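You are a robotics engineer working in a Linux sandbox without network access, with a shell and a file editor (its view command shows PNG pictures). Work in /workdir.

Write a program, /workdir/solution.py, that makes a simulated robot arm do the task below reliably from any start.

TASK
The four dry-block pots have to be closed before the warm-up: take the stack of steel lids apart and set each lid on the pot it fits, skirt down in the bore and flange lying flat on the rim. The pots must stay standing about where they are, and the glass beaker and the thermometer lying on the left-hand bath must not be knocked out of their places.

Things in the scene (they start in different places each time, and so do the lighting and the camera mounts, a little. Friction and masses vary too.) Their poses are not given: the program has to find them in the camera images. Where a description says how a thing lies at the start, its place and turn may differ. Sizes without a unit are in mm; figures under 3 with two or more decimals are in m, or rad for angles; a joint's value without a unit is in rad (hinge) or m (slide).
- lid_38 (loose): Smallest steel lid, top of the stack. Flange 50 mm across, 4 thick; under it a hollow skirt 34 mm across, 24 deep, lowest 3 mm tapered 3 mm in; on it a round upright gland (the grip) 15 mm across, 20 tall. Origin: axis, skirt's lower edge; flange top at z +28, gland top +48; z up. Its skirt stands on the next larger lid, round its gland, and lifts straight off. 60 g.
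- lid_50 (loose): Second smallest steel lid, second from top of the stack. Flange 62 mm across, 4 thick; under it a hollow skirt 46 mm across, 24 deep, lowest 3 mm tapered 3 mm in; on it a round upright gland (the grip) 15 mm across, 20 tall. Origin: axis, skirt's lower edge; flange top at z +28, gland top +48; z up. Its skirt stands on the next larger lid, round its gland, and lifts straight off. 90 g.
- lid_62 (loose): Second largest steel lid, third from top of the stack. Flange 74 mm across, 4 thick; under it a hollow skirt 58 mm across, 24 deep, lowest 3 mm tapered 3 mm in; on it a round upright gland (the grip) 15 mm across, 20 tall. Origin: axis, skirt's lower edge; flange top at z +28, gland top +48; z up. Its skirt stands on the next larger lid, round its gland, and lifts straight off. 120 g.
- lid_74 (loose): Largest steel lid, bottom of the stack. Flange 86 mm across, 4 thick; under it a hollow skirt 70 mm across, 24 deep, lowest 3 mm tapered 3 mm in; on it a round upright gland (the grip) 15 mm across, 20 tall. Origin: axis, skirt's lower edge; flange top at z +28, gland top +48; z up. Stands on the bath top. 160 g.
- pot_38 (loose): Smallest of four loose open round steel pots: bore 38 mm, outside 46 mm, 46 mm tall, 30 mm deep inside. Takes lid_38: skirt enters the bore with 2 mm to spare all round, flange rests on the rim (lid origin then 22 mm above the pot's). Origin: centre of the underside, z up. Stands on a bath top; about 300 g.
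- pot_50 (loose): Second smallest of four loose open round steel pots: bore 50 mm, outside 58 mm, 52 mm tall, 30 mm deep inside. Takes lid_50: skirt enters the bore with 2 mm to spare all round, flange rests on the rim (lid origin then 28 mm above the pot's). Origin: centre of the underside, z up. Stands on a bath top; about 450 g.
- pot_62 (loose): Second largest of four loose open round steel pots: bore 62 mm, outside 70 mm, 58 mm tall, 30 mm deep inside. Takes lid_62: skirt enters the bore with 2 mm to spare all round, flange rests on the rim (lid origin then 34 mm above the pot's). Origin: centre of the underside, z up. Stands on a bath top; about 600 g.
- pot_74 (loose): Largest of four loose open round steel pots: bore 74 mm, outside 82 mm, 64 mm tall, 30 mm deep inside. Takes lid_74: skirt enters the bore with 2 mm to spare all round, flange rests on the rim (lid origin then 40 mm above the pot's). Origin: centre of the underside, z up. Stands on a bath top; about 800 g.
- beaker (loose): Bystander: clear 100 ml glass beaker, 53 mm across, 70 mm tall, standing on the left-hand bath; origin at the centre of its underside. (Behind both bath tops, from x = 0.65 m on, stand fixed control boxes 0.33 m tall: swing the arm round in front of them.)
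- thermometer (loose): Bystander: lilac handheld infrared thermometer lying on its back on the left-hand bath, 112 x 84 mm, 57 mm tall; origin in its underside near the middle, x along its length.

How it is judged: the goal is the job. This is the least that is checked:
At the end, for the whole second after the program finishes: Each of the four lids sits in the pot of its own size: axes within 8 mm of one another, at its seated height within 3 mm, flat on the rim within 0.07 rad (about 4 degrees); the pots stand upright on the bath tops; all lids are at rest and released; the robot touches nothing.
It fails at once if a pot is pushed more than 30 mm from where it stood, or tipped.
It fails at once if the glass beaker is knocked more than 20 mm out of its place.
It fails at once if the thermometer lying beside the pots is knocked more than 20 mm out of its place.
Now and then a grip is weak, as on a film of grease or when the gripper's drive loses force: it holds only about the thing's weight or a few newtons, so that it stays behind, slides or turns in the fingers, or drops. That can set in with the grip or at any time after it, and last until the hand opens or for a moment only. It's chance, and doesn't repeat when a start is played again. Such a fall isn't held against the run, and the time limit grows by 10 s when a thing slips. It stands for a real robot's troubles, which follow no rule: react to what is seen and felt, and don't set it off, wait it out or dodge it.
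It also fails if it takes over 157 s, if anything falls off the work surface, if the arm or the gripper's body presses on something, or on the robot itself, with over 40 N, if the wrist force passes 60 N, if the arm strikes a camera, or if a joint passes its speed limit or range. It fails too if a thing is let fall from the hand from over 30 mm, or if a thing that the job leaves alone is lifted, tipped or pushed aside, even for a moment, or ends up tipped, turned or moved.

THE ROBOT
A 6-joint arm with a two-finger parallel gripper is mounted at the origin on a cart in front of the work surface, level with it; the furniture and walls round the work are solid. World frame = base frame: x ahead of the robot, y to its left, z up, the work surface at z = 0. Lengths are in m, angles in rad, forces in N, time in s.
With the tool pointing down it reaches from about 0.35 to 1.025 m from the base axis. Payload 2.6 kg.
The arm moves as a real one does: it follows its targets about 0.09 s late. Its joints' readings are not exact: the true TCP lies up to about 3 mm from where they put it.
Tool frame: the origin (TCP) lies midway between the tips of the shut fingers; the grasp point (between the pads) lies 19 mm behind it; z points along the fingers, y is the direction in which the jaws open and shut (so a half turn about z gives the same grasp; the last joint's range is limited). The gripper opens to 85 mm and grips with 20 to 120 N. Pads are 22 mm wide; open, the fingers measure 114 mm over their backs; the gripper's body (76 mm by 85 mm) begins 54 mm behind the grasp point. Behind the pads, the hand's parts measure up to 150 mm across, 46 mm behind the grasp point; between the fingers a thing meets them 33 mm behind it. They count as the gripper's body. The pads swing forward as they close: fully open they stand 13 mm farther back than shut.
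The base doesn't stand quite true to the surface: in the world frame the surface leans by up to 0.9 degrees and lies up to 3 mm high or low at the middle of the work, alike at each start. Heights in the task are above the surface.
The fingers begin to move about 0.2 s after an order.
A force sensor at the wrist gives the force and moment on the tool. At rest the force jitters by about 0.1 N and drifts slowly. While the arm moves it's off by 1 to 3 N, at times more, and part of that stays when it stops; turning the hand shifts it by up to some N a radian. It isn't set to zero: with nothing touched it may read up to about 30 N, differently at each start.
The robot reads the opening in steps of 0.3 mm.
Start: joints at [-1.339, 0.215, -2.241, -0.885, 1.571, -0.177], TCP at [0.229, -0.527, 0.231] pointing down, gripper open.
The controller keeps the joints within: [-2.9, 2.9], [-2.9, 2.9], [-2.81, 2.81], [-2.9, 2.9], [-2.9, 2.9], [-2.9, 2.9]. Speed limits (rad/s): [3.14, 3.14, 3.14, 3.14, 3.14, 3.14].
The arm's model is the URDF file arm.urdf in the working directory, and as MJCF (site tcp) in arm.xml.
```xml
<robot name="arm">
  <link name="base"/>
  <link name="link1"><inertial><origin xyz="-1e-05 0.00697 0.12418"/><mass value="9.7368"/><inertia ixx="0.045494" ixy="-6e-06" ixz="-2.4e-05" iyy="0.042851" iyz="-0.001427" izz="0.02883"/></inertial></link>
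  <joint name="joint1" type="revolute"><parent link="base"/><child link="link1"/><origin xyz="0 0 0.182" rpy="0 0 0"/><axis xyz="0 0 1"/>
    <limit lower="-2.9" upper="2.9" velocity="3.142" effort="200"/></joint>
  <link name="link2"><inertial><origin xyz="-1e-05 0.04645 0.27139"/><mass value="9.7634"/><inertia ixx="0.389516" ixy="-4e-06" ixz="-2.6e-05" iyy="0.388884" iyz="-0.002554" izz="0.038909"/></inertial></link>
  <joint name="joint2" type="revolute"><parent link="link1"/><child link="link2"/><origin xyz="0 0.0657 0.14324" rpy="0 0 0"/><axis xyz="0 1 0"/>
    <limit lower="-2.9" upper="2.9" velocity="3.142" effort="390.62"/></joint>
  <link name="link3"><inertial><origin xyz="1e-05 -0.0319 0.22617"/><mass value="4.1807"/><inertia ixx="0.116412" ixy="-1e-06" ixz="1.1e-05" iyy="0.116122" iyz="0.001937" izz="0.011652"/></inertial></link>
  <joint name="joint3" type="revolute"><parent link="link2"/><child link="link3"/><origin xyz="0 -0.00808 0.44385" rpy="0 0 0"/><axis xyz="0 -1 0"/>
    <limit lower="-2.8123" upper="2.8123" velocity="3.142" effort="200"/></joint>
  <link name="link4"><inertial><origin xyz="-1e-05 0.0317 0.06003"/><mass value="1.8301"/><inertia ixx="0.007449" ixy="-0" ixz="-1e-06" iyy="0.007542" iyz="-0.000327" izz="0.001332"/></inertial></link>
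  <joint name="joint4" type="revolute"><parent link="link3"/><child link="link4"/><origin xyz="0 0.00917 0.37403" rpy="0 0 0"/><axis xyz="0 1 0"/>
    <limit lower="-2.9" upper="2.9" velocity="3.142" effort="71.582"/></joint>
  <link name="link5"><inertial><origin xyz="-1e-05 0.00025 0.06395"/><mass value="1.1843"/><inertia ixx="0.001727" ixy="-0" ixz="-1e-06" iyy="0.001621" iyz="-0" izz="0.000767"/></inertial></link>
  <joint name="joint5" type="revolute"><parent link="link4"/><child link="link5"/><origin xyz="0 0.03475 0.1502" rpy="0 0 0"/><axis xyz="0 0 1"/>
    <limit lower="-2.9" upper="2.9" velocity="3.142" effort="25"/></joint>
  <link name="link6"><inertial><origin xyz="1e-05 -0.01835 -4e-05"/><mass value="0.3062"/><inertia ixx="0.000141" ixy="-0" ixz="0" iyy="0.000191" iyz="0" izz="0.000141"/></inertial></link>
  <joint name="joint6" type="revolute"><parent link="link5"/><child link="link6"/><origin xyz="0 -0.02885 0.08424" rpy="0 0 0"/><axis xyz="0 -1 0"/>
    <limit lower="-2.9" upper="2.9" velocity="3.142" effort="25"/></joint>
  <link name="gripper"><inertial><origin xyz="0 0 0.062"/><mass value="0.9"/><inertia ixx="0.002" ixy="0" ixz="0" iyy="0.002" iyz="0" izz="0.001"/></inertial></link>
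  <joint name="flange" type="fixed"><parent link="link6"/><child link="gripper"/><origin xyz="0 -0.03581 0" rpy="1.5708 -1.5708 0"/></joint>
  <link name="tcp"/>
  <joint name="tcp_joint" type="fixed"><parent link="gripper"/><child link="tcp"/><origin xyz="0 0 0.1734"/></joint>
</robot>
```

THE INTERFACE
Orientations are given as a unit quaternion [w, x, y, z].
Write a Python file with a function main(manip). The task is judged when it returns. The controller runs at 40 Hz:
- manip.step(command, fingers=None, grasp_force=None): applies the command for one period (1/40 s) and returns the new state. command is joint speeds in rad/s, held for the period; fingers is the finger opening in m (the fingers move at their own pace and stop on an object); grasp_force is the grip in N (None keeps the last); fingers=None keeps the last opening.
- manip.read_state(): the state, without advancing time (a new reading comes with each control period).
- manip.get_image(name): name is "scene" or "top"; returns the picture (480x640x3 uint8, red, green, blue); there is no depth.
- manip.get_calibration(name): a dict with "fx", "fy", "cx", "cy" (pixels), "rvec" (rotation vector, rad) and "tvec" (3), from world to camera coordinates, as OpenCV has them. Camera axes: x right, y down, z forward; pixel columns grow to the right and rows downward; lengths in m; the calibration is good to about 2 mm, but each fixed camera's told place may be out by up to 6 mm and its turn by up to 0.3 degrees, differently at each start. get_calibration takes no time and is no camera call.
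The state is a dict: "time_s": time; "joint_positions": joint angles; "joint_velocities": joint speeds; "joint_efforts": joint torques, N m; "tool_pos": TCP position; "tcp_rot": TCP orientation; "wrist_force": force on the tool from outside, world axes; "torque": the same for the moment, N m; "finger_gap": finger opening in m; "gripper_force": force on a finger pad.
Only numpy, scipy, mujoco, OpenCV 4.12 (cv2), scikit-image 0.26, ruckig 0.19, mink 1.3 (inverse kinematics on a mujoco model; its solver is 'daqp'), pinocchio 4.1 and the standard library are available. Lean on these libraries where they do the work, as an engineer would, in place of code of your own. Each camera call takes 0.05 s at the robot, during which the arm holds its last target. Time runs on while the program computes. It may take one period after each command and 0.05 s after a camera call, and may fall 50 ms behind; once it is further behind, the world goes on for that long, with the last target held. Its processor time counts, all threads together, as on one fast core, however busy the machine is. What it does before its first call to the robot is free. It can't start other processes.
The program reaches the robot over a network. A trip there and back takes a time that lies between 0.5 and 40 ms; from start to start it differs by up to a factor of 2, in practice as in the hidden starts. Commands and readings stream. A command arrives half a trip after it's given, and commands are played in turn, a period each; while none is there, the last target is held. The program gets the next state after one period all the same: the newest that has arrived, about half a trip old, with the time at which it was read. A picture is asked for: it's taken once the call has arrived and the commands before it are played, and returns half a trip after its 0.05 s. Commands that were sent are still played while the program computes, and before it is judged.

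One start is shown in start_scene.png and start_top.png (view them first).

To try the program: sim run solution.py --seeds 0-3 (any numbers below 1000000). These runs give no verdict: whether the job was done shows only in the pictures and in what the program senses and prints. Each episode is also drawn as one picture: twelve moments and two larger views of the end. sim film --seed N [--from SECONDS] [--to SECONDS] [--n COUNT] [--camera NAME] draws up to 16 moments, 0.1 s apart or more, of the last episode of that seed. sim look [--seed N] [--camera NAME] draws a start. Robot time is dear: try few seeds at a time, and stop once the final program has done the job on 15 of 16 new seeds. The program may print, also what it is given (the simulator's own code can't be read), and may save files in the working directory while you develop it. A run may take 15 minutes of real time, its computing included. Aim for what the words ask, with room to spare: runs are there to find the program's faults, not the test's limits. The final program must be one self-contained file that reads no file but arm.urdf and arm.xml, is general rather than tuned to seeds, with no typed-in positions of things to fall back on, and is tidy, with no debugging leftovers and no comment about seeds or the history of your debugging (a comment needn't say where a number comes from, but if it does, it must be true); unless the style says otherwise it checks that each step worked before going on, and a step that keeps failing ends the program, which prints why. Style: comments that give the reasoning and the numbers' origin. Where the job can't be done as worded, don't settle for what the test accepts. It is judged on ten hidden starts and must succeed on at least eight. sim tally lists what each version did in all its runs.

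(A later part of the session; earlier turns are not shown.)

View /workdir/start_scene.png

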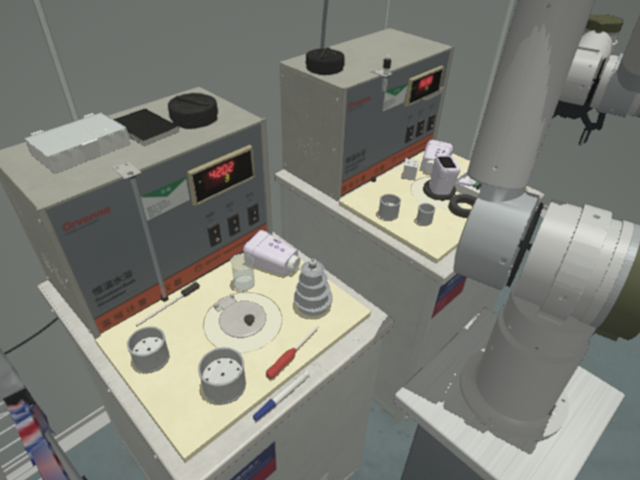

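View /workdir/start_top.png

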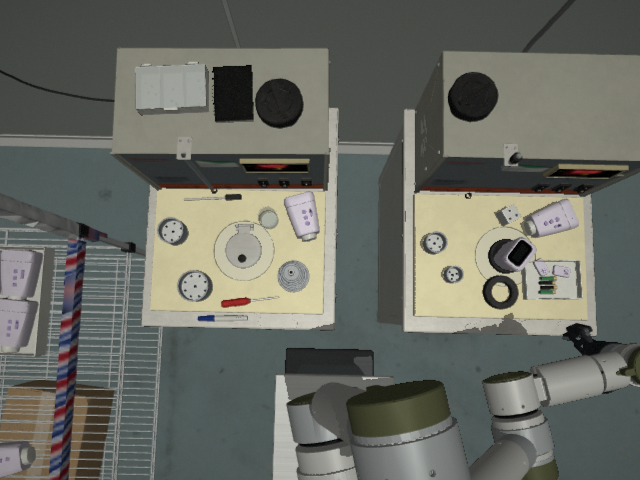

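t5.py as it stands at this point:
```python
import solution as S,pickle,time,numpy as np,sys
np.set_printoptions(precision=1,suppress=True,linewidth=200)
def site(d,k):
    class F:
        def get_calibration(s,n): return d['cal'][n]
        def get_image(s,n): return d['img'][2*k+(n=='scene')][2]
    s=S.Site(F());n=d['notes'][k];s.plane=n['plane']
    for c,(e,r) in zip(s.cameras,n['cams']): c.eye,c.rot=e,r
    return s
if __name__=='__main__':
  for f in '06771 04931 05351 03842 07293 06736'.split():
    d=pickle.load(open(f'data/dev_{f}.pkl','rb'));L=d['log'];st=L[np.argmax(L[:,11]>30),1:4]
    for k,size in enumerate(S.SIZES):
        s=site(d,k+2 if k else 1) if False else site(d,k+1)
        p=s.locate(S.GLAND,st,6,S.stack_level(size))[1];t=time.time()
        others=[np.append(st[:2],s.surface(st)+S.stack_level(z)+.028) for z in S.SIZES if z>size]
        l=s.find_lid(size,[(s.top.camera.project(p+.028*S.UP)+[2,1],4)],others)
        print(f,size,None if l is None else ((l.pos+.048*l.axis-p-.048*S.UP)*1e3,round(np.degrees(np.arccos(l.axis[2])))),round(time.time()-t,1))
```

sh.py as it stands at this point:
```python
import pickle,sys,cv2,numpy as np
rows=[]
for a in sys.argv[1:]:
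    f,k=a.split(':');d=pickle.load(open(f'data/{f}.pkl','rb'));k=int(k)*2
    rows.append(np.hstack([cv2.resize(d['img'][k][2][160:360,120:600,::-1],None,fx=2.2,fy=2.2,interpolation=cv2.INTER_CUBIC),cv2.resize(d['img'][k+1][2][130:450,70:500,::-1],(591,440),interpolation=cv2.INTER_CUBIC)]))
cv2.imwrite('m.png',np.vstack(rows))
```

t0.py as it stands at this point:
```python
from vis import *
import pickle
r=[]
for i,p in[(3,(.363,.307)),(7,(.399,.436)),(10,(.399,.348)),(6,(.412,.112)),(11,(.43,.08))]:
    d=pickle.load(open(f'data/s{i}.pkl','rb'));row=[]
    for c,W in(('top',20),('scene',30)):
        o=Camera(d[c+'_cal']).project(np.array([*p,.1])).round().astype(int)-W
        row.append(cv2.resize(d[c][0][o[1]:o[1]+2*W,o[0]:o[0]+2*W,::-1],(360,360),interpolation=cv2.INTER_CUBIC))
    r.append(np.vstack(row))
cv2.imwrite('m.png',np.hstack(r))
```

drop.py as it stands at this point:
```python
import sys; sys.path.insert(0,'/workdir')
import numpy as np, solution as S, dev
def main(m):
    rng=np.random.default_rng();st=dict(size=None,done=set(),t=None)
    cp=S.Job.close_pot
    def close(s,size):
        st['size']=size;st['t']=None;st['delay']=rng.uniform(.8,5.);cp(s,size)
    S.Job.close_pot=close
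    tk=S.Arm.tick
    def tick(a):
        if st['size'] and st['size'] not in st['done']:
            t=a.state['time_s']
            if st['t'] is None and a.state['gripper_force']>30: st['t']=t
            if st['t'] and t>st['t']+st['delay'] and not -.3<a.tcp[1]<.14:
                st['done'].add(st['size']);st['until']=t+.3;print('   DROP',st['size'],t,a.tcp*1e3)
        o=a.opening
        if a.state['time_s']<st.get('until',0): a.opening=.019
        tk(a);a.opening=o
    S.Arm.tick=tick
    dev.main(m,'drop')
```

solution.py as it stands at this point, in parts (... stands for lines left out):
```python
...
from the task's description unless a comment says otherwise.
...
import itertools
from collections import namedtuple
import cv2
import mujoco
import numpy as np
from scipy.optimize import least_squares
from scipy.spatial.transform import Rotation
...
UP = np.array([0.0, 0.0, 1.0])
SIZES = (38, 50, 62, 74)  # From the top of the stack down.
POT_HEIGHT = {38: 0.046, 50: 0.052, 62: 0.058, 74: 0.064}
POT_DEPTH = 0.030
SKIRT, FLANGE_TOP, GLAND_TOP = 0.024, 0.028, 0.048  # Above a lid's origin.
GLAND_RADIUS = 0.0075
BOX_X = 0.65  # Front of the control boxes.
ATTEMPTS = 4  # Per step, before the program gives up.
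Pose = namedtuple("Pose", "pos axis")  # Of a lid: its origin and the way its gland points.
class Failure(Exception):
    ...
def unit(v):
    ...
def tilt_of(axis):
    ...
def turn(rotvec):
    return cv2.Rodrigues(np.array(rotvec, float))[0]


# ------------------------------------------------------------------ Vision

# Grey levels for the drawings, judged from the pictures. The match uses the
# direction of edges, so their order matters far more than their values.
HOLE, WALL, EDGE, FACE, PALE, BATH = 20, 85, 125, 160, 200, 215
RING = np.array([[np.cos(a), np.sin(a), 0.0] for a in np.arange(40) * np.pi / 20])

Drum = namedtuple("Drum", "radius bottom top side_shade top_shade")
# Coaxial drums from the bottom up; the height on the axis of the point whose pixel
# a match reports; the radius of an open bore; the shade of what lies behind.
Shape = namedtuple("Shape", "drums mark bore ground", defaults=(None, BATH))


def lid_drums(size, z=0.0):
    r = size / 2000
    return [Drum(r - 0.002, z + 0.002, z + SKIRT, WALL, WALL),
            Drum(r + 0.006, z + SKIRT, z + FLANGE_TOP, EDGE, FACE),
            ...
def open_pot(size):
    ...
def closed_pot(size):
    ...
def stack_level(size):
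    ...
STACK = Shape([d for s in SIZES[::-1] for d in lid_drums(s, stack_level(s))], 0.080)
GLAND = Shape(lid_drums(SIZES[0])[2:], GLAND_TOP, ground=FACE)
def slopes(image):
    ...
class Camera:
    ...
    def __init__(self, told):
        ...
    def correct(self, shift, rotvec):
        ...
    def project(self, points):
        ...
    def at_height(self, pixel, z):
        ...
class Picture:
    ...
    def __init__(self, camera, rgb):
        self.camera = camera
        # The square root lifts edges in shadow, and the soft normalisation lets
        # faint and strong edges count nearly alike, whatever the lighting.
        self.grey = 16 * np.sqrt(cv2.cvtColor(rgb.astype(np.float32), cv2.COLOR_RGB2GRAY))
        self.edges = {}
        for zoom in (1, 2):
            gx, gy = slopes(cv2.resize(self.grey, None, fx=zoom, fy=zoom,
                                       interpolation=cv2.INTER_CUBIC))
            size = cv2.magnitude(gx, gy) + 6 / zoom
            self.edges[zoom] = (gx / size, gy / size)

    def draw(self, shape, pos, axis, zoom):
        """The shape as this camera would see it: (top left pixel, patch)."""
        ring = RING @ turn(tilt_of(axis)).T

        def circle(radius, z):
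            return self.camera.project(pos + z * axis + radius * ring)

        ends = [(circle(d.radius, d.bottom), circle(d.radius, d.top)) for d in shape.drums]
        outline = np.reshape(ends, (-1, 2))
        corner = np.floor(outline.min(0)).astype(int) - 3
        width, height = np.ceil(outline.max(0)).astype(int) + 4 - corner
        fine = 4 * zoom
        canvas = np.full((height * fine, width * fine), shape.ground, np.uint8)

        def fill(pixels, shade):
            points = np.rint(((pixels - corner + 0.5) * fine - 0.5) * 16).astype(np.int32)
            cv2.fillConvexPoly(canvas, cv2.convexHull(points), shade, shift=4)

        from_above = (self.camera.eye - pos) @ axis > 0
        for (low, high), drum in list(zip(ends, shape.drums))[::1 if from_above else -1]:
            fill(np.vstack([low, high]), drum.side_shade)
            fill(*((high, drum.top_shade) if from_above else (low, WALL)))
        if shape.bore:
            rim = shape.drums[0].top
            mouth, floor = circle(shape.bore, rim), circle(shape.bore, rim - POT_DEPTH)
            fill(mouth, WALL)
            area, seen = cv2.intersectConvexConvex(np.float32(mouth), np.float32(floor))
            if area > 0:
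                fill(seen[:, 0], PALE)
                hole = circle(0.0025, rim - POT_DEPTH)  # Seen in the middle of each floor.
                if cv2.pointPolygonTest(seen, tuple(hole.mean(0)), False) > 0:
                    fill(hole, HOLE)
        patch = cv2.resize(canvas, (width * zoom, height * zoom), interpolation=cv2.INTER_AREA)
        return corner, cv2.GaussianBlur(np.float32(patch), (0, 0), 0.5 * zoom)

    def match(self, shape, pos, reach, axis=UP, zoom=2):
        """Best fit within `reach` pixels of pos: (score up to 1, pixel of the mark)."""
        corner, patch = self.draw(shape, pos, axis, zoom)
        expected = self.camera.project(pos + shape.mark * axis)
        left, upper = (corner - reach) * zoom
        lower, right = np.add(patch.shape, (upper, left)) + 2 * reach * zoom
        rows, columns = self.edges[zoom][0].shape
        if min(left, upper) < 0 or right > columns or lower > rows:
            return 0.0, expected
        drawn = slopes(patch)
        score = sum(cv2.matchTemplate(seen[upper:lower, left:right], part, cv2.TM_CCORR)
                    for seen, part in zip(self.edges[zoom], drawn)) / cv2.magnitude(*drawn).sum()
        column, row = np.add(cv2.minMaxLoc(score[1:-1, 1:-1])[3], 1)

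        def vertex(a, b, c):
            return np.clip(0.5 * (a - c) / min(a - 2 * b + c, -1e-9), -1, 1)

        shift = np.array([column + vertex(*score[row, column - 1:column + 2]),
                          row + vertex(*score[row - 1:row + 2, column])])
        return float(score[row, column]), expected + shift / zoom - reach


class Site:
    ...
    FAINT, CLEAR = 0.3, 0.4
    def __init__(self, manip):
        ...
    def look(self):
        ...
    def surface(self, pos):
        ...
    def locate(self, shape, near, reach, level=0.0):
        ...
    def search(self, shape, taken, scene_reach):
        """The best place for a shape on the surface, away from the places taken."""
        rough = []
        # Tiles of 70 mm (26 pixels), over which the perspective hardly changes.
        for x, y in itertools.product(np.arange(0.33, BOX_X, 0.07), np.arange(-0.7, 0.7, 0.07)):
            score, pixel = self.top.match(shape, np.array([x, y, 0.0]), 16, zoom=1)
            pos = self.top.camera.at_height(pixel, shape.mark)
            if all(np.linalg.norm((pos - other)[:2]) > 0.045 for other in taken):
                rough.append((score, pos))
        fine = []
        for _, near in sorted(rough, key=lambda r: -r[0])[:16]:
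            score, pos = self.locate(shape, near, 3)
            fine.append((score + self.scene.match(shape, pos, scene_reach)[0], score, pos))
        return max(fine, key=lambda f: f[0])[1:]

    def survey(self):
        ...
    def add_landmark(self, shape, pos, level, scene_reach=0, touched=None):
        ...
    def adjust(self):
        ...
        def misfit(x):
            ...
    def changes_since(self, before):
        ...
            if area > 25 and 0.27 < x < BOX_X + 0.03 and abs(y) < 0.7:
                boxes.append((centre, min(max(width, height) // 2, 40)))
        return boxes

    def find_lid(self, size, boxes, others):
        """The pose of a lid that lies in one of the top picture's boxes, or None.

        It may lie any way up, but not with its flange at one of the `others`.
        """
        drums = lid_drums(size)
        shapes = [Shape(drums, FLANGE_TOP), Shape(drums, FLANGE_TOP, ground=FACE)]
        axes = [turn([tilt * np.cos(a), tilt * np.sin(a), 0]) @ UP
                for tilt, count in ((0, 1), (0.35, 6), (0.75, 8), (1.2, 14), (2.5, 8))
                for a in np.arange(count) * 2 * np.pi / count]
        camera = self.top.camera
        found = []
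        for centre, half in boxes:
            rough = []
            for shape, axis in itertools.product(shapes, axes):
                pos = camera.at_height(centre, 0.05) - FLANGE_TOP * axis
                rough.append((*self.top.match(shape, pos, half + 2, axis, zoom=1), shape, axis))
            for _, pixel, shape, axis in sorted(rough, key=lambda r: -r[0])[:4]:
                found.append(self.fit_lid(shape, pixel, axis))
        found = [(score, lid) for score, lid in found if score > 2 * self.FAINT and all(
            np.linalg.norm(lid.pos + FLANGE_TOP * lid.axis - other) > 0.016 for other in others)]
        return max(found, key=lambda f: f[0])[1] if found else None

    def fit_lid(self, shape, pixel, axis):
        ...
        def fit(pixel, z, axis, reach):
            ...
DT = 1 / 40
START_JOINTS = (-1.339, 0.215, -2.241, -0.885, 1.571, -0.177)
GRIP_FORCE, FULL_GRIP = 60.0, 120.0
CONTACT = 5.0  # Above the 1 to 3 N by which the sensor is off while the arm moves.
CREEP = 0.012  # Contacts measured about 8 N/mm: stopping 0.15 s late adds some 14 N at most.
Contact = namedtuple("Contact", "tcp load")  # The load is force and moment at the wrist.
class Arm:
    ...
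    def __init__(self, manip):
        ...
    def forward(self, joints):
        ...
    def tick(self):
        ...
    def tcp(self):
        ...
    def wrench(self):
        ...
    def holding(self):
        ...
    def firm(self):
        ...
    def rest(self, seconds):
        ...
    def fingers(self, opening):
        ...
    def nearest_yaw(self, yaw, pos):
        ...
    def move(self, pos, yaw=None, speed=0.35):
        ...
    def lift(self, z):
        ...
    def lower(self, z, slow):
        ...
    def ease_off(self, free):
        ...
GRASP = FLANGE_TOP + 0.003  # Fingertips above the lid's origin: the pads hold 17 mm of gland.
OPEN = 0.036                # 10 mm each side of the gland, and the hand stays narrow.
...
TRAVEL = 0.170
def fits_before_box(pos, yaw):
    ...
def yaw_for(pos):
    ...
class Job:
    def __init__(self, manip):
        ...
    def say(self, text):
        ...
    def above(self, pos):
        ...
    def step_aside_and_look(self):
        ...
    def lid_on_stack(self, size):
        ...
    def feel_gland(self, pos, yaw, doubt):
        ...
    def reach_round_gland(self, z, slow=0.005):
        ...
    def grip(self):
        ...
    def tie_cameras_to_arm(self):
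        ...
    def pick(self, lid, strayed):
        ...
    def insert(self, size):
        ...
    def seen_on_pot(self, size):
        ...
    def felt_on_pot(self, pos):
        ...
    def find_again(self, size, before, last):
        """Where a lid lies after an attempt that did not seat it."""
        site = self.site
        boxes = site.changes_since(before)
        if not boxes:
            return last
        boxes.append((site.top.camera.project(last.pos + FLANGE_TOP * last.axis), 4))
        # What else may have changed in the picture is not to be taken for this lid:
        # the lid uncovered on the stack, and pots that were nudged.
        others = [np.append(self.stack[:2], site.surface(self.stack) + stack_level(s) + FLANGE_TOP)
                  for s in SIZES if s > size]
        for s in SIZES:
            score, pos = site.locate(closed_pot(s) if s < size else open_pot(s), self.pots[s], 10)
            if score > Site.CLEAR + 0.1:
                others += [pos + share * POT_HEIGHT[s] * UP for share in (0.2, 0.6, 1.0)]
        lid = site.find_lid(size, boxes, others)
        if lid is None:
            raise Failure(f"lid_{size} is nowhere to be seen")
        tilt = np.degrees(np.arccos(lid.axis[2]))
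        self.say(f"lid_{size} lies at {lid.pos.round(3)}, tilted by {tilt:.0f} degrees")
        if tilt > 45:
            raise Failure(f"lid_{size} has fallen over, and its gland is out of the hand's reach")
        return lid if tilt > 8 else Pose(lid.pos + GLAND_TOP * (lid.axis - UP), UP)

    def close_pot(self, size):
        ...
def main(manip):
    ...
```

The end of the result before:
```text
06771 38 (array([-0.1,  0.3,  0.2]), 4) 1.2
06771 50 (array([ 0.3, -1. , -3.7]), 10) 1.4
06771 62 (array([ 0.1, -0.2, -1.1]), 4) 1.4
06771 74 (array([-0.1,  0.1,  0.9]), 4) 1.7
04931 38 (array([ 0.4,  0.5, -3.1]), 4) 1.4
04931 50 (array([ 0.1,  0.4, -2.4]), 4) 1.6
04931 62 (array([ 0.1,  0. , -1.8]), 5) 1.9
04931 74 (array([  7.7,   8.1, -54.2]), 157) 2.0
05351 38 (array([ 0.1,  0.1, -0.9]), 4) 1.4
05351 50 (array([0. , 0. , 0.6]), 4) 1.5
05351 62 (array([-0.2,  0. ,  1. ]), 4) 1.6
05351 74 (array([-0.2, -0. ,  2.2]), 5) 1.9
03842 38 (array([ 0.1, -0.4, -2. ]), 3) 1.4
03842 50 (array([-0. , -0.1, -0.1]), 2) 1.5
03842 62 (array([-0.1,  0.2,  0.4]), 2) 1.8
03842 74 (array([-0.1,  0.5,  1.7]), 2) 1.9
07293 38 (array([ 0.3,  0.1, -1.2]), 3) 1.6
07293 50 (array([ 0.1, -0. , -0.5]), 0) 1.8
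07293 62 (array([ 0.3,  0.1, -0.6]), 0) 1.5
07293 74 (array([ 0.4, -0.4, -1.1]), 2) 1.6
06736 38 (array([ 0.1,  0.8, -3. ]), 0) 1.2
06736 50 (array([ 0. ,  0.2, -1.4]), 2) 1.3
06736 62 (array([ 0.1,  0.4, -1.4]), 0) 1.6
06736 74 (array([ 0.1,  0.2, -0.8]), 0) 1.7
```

```bash
cd /workdir; cat > t6.py <<'E'
import solution as S,pickle,numpy as np,cv2
np.set_printoptions(precision=3,suppress=True,linewidth=200)
K=dict(l.split() for l in open('keys.txt'));rows=[]
for i in('111:','117:'):
    d=pickle.load(open(f'data/c_{K[i]}.pkl','rb'))
    rows.append(np.hstack([cv2.resize(d['top'][0][170:350,120:560,::-1],None,fx=3,fy=3,interpolation=cv2.INTER_CUBIC),cv2.resize(d['scene'][0][130:450,70:500,::-1],(620,540),interpolation=cv2.INTER_CUBIC)]))
    class F:
        def get_calibration(s,n): return d[n+'_cal']
        def get_image(s,n): return d[n][0]
    s=S.Site(F());t=[]
    for z in S.SIZES[::-1]:
        sc,p=s.search(S.open_pot(z),t,10);t.append(p);print(i,z,sc,p,s.scene.match(S.open_pot(z),p,10)[0])
cv2.imwrite('m.png',np.vstack(rows))
E
python t6.py
```

View /workdir/m.png

```text
111: 74 0.5720456838607788 [ 0.389 -0.295 -0.   ] 0.5287283062934875
111: 62 0.5985006093978882 [ 0.533 -0.327 -0.   ] 0.5634508728981018
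111: 50 0.5105517506599426 [ 0.373  0.246 -0.   ] 0.4925491511821747
111: 38 0.36853456497192383 [ 0.389  0.161 -0.   ] 0.49109169840812683
117: 74 0.598048985004425 [ 0.559 -0.284 -0.   ] 0.4648335576057434
117: 62 0.4926530718803406 [ 0.4    0.426 -0.   ] 0.29748964309692383
117: 50 0.4990103244781494 [ 0.545  0.458 -0.   ] 0.27158311009407043
117: 38 0.22172807157039642 [ 0.6   -0.524 -0.   ] 0.29090264439582825
```

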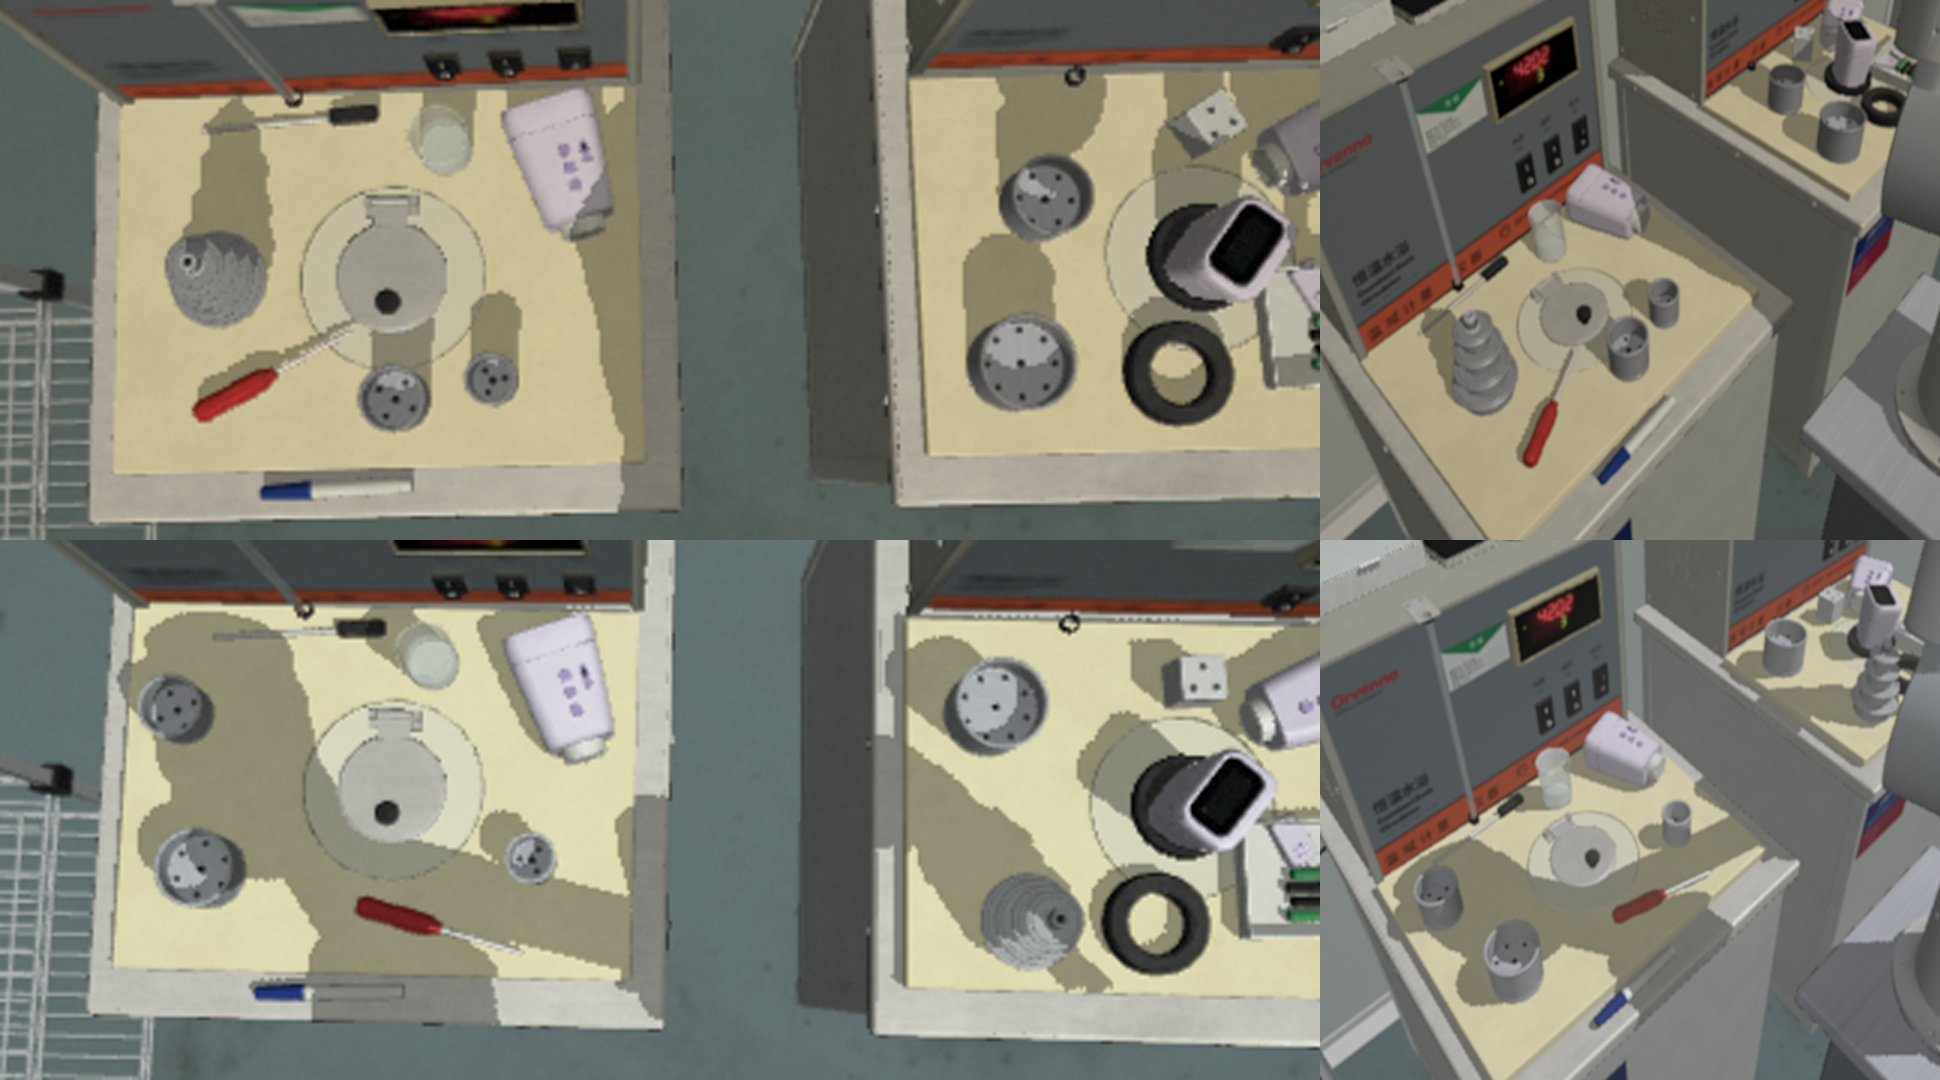

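```bash
cd /workdir; python - <<'E'
s=open('solution.py').read()
def R(a,b):
    global s
    assert s.count(a)==1,(s.count(a),a); s=s.replace(a,b)
R('''        self.grey = 16 * np.sqrt(cv2.cvtColor(rgb.astype(np.float32), cv2.COLOR_RGB2GRAY))
''','''        # Yellow counts as bright, since the bath tops stay yellow in shadow and steel does not.
        self.grey = 16 * np.sqrt(np.maximum(rgb @ np.float32(BRIGHTNESS), 0))
''')
R("RING = ","BRIGHTNESS = (0.6, 0.9, -0.5)  # Weights of red, green and blue.\nRING = ")
R('"drums mark bore ground", defaults=(None, BATH))','"drums mark bore ground floor", defaults=(None, BATH, PALE))')
R("fill(seen[:, 0], PALE)","fill(seen[:, 0], shape.floor)")
R('''        """Best fit within `reach` pixels of pos: (score up to 1, pixel of the mark)."""
''','''        """Best fit within `reach` pixels of pos: (score up to 1, pixel of the mark)."""
        # In a low light a pot's floor is in shadow, and darker than its rim.
        floors = (PALE, SHADOW) if shape.bore else (PALE,)
        return max((self.correlate(shape._replace(floor=f), pos, reach, axis, zoom) for f in floors),
                   key=lambda found: found[0])

    def correlate(self, shape, pos, reach, axis, zoom):
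''')
R("HOLE, WALL, EDGE, FACE, PALE, BATH = 20, 85, 125,","HOLE, WALL, SHADOW, EDGE, FACE, PALE, BATH = 20, 85, 105, 125,")
open('solution.py','w').write(s)
E
cat > t7.py <<'E'
import solution as S,pickle,numpy as np,sys,itertools
np.set_printoptions(precision=2,suppress=True,linewidth=200)
S.BRIGHTNESS=eval(sys.argv[1])
files=[(str(i),f'data/s{i}.pkl') for i in range(12)]+[(l.split()[0],f'data/c_{l.split()[1]}.pkl') for l in open('keys.txt') if l.split()[1].startswith('0.')]
M=[];RES=[]
def search(self, shape, taken, scene_reach):
        rough = []
        for x, y in itertools.product(np.arange(0.33, S.BOX_X, 0.07), np.arange(-0.7, 0.7, 0.07)):
            score, pixel = self.top.match(shape, np.array([x, y, 0.0]), 16, zoom=1)
            pos = self.top.camera.at_height(pixel, shape.mark)
            if all(np.linalg.norm((pos - other)[:2]) > 0.045 for other in taken): rough.append((score, pos))
        fine = []
        for _, near in sorted(rough, key=lambda r: -r[0])[:16]:
            score, pos = self.locate(shape, near, 3)
            g=self.locate(S.GLAND,pos,3,.084)[0] if shape is S.STACK else 0
            fine.append((score + self.scene.match(shape, pos, scene_reach)[0]+g, score, pos))
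        b=max(fine, key=lambda f: f[0]);o=max([f[0] for f in fine if np.linalg.norm(f[2]-b[2])>.02]+[0])
        M.append((b[1],b[0]-o));return b[1:]
S.Site.search=search
for i,f in files:
    d=pickle.load(open(f,'rb'))
    class F:
        def get_calibration(s,n): return d[n+'_cal']
        def get_image(s,n): return d[n][0]
    s=S.Site(F());p,st=s.survey();m=np.array(M[-5:])
    r=[c.project(p[S.SIZES[::-1][k]]+S.open_pot(S.SIZES[::-1][k]).mark*S.UP)-px for k,c,px,e in s.sightings if c is s.scene.camera];RES+=r
    if m[:,1].min()<.3 or m[:,0].min()<.45: print(i,m[:,0],m[:,1],st)
    if st[0]>.56: print('   far stack',i,st)
M=np.array(M).reshape(-1,5,2);print(sys.argv[1],'min top',M[...,0].min(0),'min margin',M[...,1].min(0),'mean',M[...,1].mean(0),'res',np.std(RES,0))
E
export OMP_NUM_THREADS=1; for b in "(.3,.59,.11)" "(.6,.9,-.5)" "(.9,1.1,-1)"; do python t7.py "$b" > "o_$b.txt" 2>&1 & done; wait; cat o_*.txt; rm o_*.txt
```

```text
0 [0.68 0.57 0.68 0.73 0.47] [0.63 0.61 0.66 0.23 0.78] [ 0.39 -0.27 -0.  ]
6 [0.7  0.67 0.68 0.64 0.45] [0.62 0.62 0.76 0.6  0.85] [0.41 0.11 0.  ]
8 [0.65 0.72 0.62 0.7  0.44] [0.67 0.65 0.63 0.73 0.85] [ 0.37  0.27 -0.  ]
114: [0.67 0.66 0.6  0.67 0.45] [0.67 0.79 0.74 0.75 1.04] [0.53 0.43 0.  ]
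116: [0.71 0.58 0.69 0.74 0.43] [0.66 0.55 0.69 0.76 0.92] [ 0.49 -0.3  -0.  ]
117: [0.61 0.49 0.5  0.34 0.48] [0.52 0.29 0.35 0.26 0.8 ] [ 0.36 -0.32 -0.  ]
119: [0.73 0.74 0.73 0.65 0.44] [0.63 0.8  0.79 0.59 0.82] [0.37 0.33 0.  ]
123: [0.53 0.45 0.7  0.72 0.48] [0.29 0.17 0.64 0.71 1.01] [ 0.56 -0.26 -0.  ]
(.3,.59,.11) min top [0.5  0.45 0.5  0.34 0.43] min margin [0.29 0.17 0.35 0.23 0.68] mean [0.57 0.61 0.67 0.63 0.94] res [0.13 0.17]
0 [0.7  0.59 0.7  0.75 0.5 ] [0.63 0.62 0.68 0.15 0.81] [ 0.39 -0.27 -0.  ]
8 [0.66 0.72 0.65 0.7  0.45] [0.64 0.61 0.65 0.68 0.87] [ 0.37  0.27 -0.  ]
117: [0.64 0.53 0.54 0.42 0.52] [0.59 0.37 0.43 0.41 0.84] [ 0.37 -0.32 -0.  ]
123: [0.57 0.53 0.73 0.74 0.53] [0.31 0.28 0.65 0.69 1.07] [ 0.56 -0.26 -0.  ]
(.6,.9,-.5) min top [0.55 0.53 0.54 0.42 0.45] min margin [0.31 0.28 0.43 0.15 0.74] mean [0.57 0.62 0.69 0.6  0.97] res [0.13 0.16]
0 [0.72 0.61 0.72 0.76 0.52] [0.62 0.62 0.7  0.11 0.83] [ 0.39 -0.27 -0.  ]
8 [0.67 0.71 0.65 0.7  0.44] [0.61 0.59 0.65 0.64 0.87] [ 0.37  0.27 -0.  ]
(.9,1.1,-1) min top [0.57 0.57 0.57 0.51 0.44] min margin [0.31 0.37 0.48 0.11 0.77] mean [0.57 0.63 0.7  0.57 0.99] res [0.13 0.16]
```

```bash
cd /workdir; python - <<'E'
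s=open('solution.py').read()
def R(a,b):
    global s
    assert s.count(a)==1,(s.count(a),a); s=s.replace(a,b)
R("BRIGHTNESS = (0.6, 0.9, -0.5)","BRIGHTNESS = (0.8, 1.0, -0.8)")
R('''            fine.append((score + self.scene.match(shape, pos, scene_reach)[0], score, pos))
''','''            # The scene camera counts for less: one thing may hide another from it.
            total = score + 0.5 * self.scene.match(shape, pos, scene_reach)[0]
            if shape is STACK:
                total += self.locate(GLAND, pos, 3, stack_level(SIZES[0]))[0]
            fine.append((total, score, pos))
''')
R('''        # The square root lifts edges in shadow, and the soft normalisation lets
        # faint and strong edges count nearly alike, whatever the lighting.
        # Yellow counts as bright, since the bath tops stay yellow in shadow and steel does not.
''','''        # Yellow counts as bright, which sets steel off from the bath tops even in
        # shadow. The square root lifts dark edges, and the soft normalisation lets
        # faint and strong edges count nearly alike, whatever the lighting.
''')
open('solution.py','w').write(s)
E
sed -i 's/score + self.scene.match/score + .5*self.scene.match/; s/min()<.3 or/min()<.25 or/' t7.py
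export OMP_NUM_THREADS=1; python t7.py "(.8,1,-.8)" > o1.txt & python t5.py; wait; cat o1.txt
sed -i 's/rng.uniform(.8,5.)/rng.uniform(.4,.9) if size in (38,62) else rng.uniform(1.8,3.)/; s/not -.3<a.tcp\[1\]<.14/not -.24<a.tcp[1]<.12/' drop.py
sim run drop.py --seeds 113,111,117
```

```text
06771 38 (array([-0.1,  0.3,  0.2]), 4) 1.5
06771 50 (array([ 0.3, -1. , -3.8]), 10) 1.7
06771 62 (array([ 0.1, -0.2, -1.1]), 4) 1.9
06771 74 (array([ 0.1, -0.1,  0.1]), 0) 2.1
04931 38 (array([ 0.4,  0.4, -3. ]), 4) 1.5
04931 50 (array([ 0.1,  0.4, -2.3]), 4) 1.5
04931 62 (array([ 0.1,  0.1, -1.8]), 4) 1.6
04931 74 (array([  7.9,   7.6, -53.8]), 157) 1.7
05351 38 (array([ 0. ,  0.1, -0.7]), 2) 1.5
05351 50 (array([-0.1, -0. ,  0.6]), 3) 1.6
05351 62 (array([-0.2,  0. ,  0.9]), 4) 1.7
05351 74 (array([-0.2, -0.1,  2. ]), 3) 1.7
03842 38 (array([ 0.1, -0.4, -2. ]), 3) 1.3
03842 50 (array([-0. , -0.1, -0.2]), 2) 1.4
03842 62 (array([-0. ,  0.1,  0.3]), 2) 1.4
03842 74 (array([-0.1,  0.2,  2.1]), 4) 1.7
07293 38 (array([ 0.2,  0. , -1. ]), 3) 1.4
07293 50 (array([ 0.1, -0. , -0.5]), 0) 1.6
07293 62 (array([ 0.3,  0.1, -0.6]), 0) 1.7
07293 74 (array([ 10.7,   9. , -53.1]), 151) 1.7
06736 38 (array([ 0.2,  0.9, -3.1]), 0) 1.3
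06736 50 (array([ 0.1,  0.2, -1.5]), 2) 1.5
06736 62 (array([ 0.1,  0.2, -1.3]), 2) 1.5
06736 74 (array([ 0.1,  0.2, -0.6]), 0) 1.6
0 [0.71 0.6  0.71 0.76 0.51] [0.49 0.49 0.59 0.23 0.71] [ 0.39 -0.27 -0.  ]
123: [0.59 0.57 0.73 0.74 0.54] [0.23 0.31 0.55 0.55 0.91] [ 0.56 -0.26 -0.  ]
(.8,1,-.8) min top [0.56 0.56 0.56 0.48 0.45] min margin [0.23 0.31 0.4  0.23 0.63] mean [0.44 0.5  0.54 0.45 0.82] res [0.13 0.16]
seed 113: ran (50.68 s, 5.83 s of it while the program computed)
  peaks (forces smoothed over 0.04 s; joint_speed as a share of its limit): {'wrist_N': 12.91, 'joint_speed': 0.74}
  printed:
          contact t=7.5 over goal 8.1 load [-0.9  1.1  9.8] gf 4
      16.6 s  the cameras are tied to the arm
       DROP 38 21.0 [ 554.716 -272.219  120.562]
          !!WEAK/LOST t=21.23 gf 42.0 gap 0.0130 [ 0.555 -0.272  0.154]
      21.3 s  the grip has weakened; putting the lid back
          contact t=32.1 over goal 6.4 load [-2.9 -0.5 13.3] gf 59
          seen closed 0.53 open 0.30 gland 0.46 at 0.419 0.140 pot moved [0.8 1.5] gland-pot [-0.5  0.6] gland-tcp [-0.9  1.7  0.7]
      35.8 s  lid_38 is seated
       DROP 50 42.6333 [467.557 167.881 171.716]
          !!WEAK/LOST t=42.86 gf 42.0 gap 0.0130 [0.451 0.257 0.173]
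      46.5 s  lid_50 is not seated
      46.5 s  lid_50 lies at [0.541 0.368 0.032], tilted by 147 degrees
    Stopped: lid_50 has fallen over, and its gland is out of the hand's reach
    saved drop_04072
seed 111: ran (56.93 s, 10.34 s of it while the program computed)
  peaks (forces smoothed over 0.04 s; joint_speed as a share of its limit): {'wrist_N': 14.32, 'joint_speed': 0.73}
  printed:
          contact t=8.2 over goal 11.0 load [-1.2 -0.8  9.5] gf 4
      18.1 s  the cameras are tied to the arm
       DROP 38 23.425 [480.322 399.388 116.633]
          !!WEAK/LOST t=23.65 gf 20.8 gap 0.0140 [0.479 0.399 0.146]
      23.8 s  the grip has weakened; putting the lid back
          contact t=34.1 over goal 5.2 load [-3.  -0.4 14.6] gf 59
          seen closed 0.58 open 0.44 gland 0.50 at 0.391 0.168 pot moved [1.9 1. ] gland-pot [-0.6 -0.3] gland-tcp [0.  0.3 1.8]
      37.8 s  lid_38 is seated
       DROP 50 44.8 [374.029 253.01  169.284]
          !!WEAK/LOST t=45.02 gf 20.8 gap 0.0140 [0.375 0.253 0.17 ]
      48.6 s  lid_50 is not seated
      48.6 s  lid_50 lies at [ 0.489 -0.452  0.095], tilted by 130 degrees
    Stopped: lid_50 has fallen over, and its gland is out of the hand's reach
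    saved drop_07839
seed 117: ran (50.72 s, 6.36 s of it while the program computed)
  peaks (forces smoothed over 0.04 s; joint_speed as a share of its limit): {'wrist_N': 14.96, 'joint_speed': 0.77}
  printed:
          contact t=6.5 over goal 7.2 load [-0.9  0.9 10.2] gf 1
      15.3 s  the cameras are tied to the arm
       DROP 38 19.325 [ 363.875 -316.228  110.294]
          !!WEAK/LOST t=19.55 gf 20.5 gap 0.0140 [ 0.361 -0.313  0.132]
      19.7 s  the grip has weakened; putting the lid back
          contact t=30.9 over goal 6.4 load [-3.4 -0.1 14.9] gf 59
          seen closed 0.45 open 0.32 gland 0.52 at 0.417 0.131 pot moved [-1.   4.9] gland-pot [ 0.1 -0.8] gland-tcp [-2.4  3.7  0.6]
      34.5 s  lid_38 is seated
       DROP 50 41.1083 [467.29  120.894 171.08 ]
          !!WEAK/LOST t=41.33 gf 21.1 gap 0.0140 [0.49  0.219 0.171]
      45.4 s  lid_50 is not seated
      45.4 s  lid_50 lies at [ 0.485 -0.454  0.094], tilted by 136 degrees
    Stopped: lid_50 has fallen over, and its gland is out of the hand's reach
    saved drop_05972
seed 111 drawn, picture: /workdir/pics/film_56_111.png
seed 113 drawn, picture: /workdir/pics/film_56_113.png
seed 117 drawn, picture: /workdir/pics/film_56_117.png
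3 run
```

```bash
cd /workdir; python sh.py drop_04072:-1 drop_07839:-1 drop_05972:-1; sim film --seed 111 --from 45 --to 46.2 --n 12
```

View /workdir/m.png

```text
picture: /workdir/pics/part_1_111.png
```

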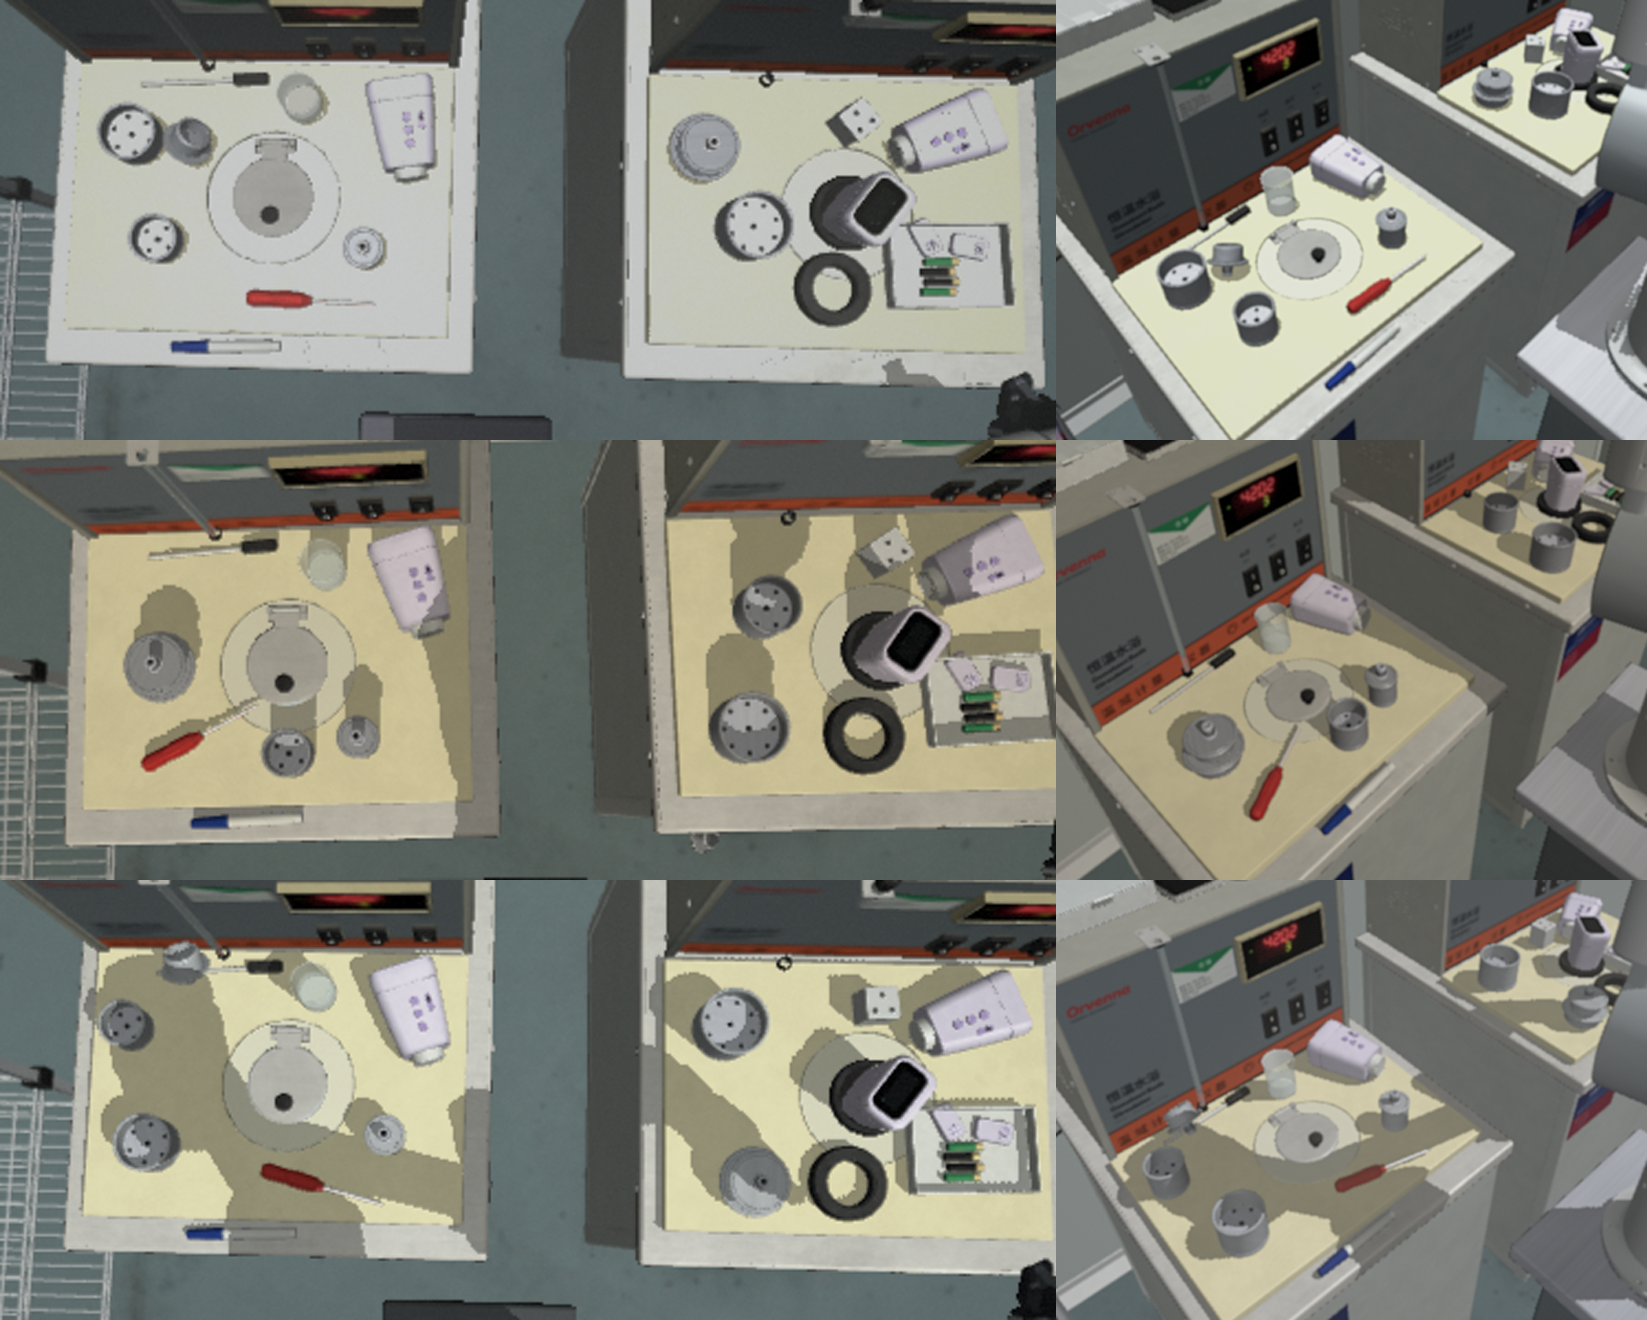

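```bash
cd /workdir; python - <<'E'
s=open('solution.py').read()
def R(a,b):
    global s
    assert s.count(a)==1,(s.count(a),a); s=s.replace(a,b)
R('''        from_above = (self.camera.eye - pos) @ axis > 0
        for (low, high), drum in list(zip(ends, shape.drums))[::1 if from_above else -1]:
            fill(np.vstack([low, high]), drum.side_shade)
            fill(*((high, drum.top_shade) if from_above else (low, WALL)))
''','''        for (low, high), drum in zip(ends, shape.drums):
            fill(np.vstack([low, high]), drum.side_shade)
            fill(high, drum.top_shade)
''')
R("It may lie any way up, but not with its flange at one of the `others`.","It must show its gland, and its flange must not be at one of the `others`.")
R("((0, 1), (0.35, 6), (0.75, 8), (1.2, 14), (2.5, 8))","((0, 1), (0.3, 6), (0.6, 8))")
R('''                found.append(self.fit_lid(shape, pixel, axis))
        found = [(score, lid) for score, lid in found if score > 2 * self.FAINT and all(
            np.linalg.norm(lid.pos + FLANGE_TOP * lid.axis - other) > 0.016 for other in others)]
''','''                score, lid = self.fit_lid(shape, pixel, axis)
                gland = self.top.match(GLAND, lid.pos, 2, lid.axis)[0]
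                flange = lid.pos + FLANGE_TOP * lid.axis
                if (score > 2 * self.FAINT and gland > self.CLEAR
                        and all(np.linalg.norm(flange - other) > 0.016 for other in others)):
                    found.append((score + gland, lid))
''')
R("key=lambda r: -r[0])[:4]","key=lambda r: -r[0])[:3]")
R('''        if lid is None:
            raise Failure(f"lid_{size} is nowhere to be seen")
''','''        if lid is None or lid.axis[2] < np.cos(np.radians(40)):
            raise Failure(f"lid_{size} is not to be seen with its gland up: "
                          "it has fallen over or off the baths")
''')
R('''        if tilt > 45:
            raise Failure(f"lid_{size} has fallen over, and its gland is out of the hand's reach")
        return lid if tilt > 8 else''','''        # Upright lids read as tilted by up to 10 degrees on trial pictures.
        return lid if tilt > 12 else''')
open('solution.py','w').write(s)
E
cat > drop.py <<'E'
import sys; sys.path.insert(0,'/workdir')
import numpy as np, solution as S, dev
def main(m):
    st=dict(size=None,done=set(),p=None)
    cp=S.Job.close_pot
    def close(s,size):
        st['size']=size;st['job']=s;cp(s,size)
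    S.Job.close_pot=close
    tk=S.Arm.tick
    def tick(a):
        if st['size'] and st['size'] not in st['done'] and len(st['done'])<3 and a.firm and a.pos[2]>.15 and st['p'] is not None:
            land=a.pos+(a.pos-st['p'])*40*.33;j=st['job']
            if (.12<land[1]<.42 or -.33<land[1]<-.25) and land[0]<.52 and all(np.linalg.norm((land-o)[:2])>.095 for o in [j.stack,*j.pots.values()]):
                st['done'].add(st['size']);st['until']=a.state['time_s']+.3;print('   DROP',st['size'],a.state['time_s'],land)
        st['p']=a.pos.copy();o=a.opening
        if a.state['time_s']<st.get('until',0): a.opening=.019
        tk(a);a.opening=o
    S.Arm.tick=tick
    dev.main(m,'drop')
E
OMP_NUM_THREADS=1 python t5.py | awk '{printf "%s | ",$0} NR%4==0{print ""}'; sim run drop.py --seeds 104,107,123
```

```text
06771 38 (array([-0.1,  0.3,  0.2]), 4) 0.9 | 06771 50 (array([-0. ,  0.3, -0.2]), 7) 1.2 | 06771 62 (array([ 0.1, -0.2, -1.3]), 0) 1.4 | 06771 74 (array([ 0.1, -0.1,  0.1]), 0) 1.4 | 
04931 38 (array([ 0.1,  0.3, -2.9]), 7) 1.2 | 04931 50 (array([ 0.2,  0.3, -2.1]), 4) 1.3 | 04931 62 (array([ 0.1,  0.1, -1.8]), 4) 1.8 | 04931 74 (array([ 0.3,  0.2, -1.4]), 1) 1.6 | 
05351 38 (array([ 0.1,  0. , -0.8]), 2) 1.1 | 05351 50 (array([-0.1, -0. ,  0.6]), 3) 1.7 | 05351 62 (array([-0.1,  0.1,  0.7]), 6) 1.2 | 05351 74 (array([-0.2, -0.1,  2. ]), 3) 1.5 | 
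03842 38 (array([ 0.1, -0.4, -2. ]), 3) 0.9 | 03842 50 (array([-0. , -0.1, -0.2]), 2) 1.3 | 03842 62 (array([-0. ,  0.1,  0.3]), 2) 1.1 | 03842 74 (array([-0.1,  0.2,  2.1]), 4) 1.2 | 
07293 38 (array([ 0.2,  0. , -1. ]), 3) 1.3 | 07293 50 (array([-0. , -0.1, -0.5]), 4) 1.4 | 07293 62 (array([ 0.2, -0. , -0.3]), 3) 1.7 | 07293 74 (array([ 0.1, -0.3, -0.4]), 2) 1.4 | 
06736 38 (array([ 0.1,  0.7, -2.8]), 1) 1.3 | 06736 50 (array([ 0.1,  0.4, -1.7]), 0) 1.6 | 06736 62 (array([ 0.1,  0.5, -1.8]), 0) 1.5 | 06736 74 (array([ 0.1,  0.2, -0.6]), 0) 1.6 | 
seed 104: stopped at 34.79 s: the force at the wrist passed 60 N (34.79 s, 5.85 s of it while the program computed)
  peaks (forces smoothed over 0.04 s; joint_speed as a share of its limit): {'wrist_N': 65.39, 'joint_speed': 0.72}
  printed:
          contact t=8.9 over goal 8.1 load [-1.1 -0.6  9.7] gf 3
      18.7 s  the cameras are tied to the arm
       DROP 38 25.0333 [0.433 0.292 0.169]
          !!WEAK/LOST t=25.26 gf 42.1 gap 0.0130 [0.427 0.329 0.169]
      29.4 s  lid_38 is not seated
      29.4 s  lid_38 lies at [0.429 0.411 0.01 ], tilted by 15 degrees
    saved drop_07085
seed 107: ran (66.33 s, 11.82 s of it while the program computed)
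  peaks (forces smoothed over 0.04 s; joint_speed as a share of its limit): {'wrist_N': 38.28, 'joint_speed': 0.74}
  printed:
          contact t=9.9 over goal 8.8 load [-0.8 -0.5  9.2] gf 3
      19.7 s  the cameras are tied to the arm
       DROP 38 26.4417 [0.458 0.281 0.17 ]
          !!WEAK/LOST t=26.67 gf 21.0 gap 0.0140 [0.453 0.331 0.17 ]
      30.8 s  lid_38 is not seated
      30.8 s  lid_38 lies at [0.441 0.466 0.048], tilted by 38 degrees
          contact t=38.6 over goal 16.2 load [-1.2 -1.3  9.9] gf 2
      42.8 s  lid_38 is not seated
      42.8 s  lid_38 lies at [0.445 0.463 0.01 ], tilted by 9 degrees
          contact t=48.6 over goal 45.9 load [-3.8 -2.1 35.5] gf 12
      52.9 s  lid_38 is not seated
      52.9 s  lid_38 lies at [0.446 0.46  0.018], tilted by 9 degrees
          contact t=58.6 over goal 37.8 load [-3.3 -2.  20.8] gf 6
      62.9 s  lid_38 is not seated
    Stopped: lid_38 is not to be seen with its gland up: it has fallen over or off the baths
    saved drop_06694
seed 123: ran (98.49 s, 8.37 s of it while the program computed)
  peaks (forces smoothed over 0.04 s; joint_speed as a share of its limit): {'wrist_N': 16.16, 'joint_speed': 0.74}
  printed:
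          contact t=8.4 over goal 9.8 load [-0.8  0.9  8.5] gf 3
      17.5 s  the cameras are tied to the arm
          contact t=30.2 over goal 6.2 load [-2.4 -0.9  9. ] gf 59
          seen closed 0.68 open 0.48 gland 0.66 at 0.565 0.373 pot moved [-0.7  1.4] gland-pot [-0.7 -0.2] gland-tcp [-2.6  0.2  0.8]
      34.3 s  lid_38 is seated
       DROP 50 40.7417 [0.436 0.197 0.17 ]
          !!WEAK/LOST t=40.97 gf 20.9 gap 0.0140 [0.462 0.099 0.171]
      45.1 s  lid_50 is not seated
      45.1 s  lid_50 lies at [0.441 0.191 0.   ], tilted by 0 degrees
          contact t=62.8 over goal 3.3 load [-2.7 -2.3 12.2] gf 59
          seen closed 0.70 open 0.46 gland 0.68 at 0.378 0.413 pot moved [-0.5  0.4] gland-pot [-0.6 -0.4] gland-tcp [-2.3 -1.2  3.7]
      66.8 s  lid_50 is seated
          contact t=78.7 over goal 5.1 load [-4.6 -0.2 17.2] gf 59
          seen closed 0.52 open 0.29 gland 0.70 at 0.435 0.101 pot moved [ 0.7 -0.6] gland-pot [-1.2  0.8] gland-tcp [-1.9  0.   1.9]
      82.3 s  lid_62 is seated
          contact t=94.1 over goal 6.1 load [-3.2  2.8 14.4] gf 59
          seen closed 0.63 open 0.36 gland 0.63 at 0.385 -0.301 pot moved [ 0.7 -0.6] gland-pot [0.  0.7] gland-tcp [0.2 0.5 0.9]
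      96.9 s  lid_74 is seated
      96.9 s  all four pots are closed
    saved drop_04549
seed 104 drawn, picture: /workdir/pics/film_59_104.png
seed 107 drawn, picture: /workdir/pics/film_59_107.png
seed 123 drawn, picture: /workdir/pics/film_59_123.png
3 run
```

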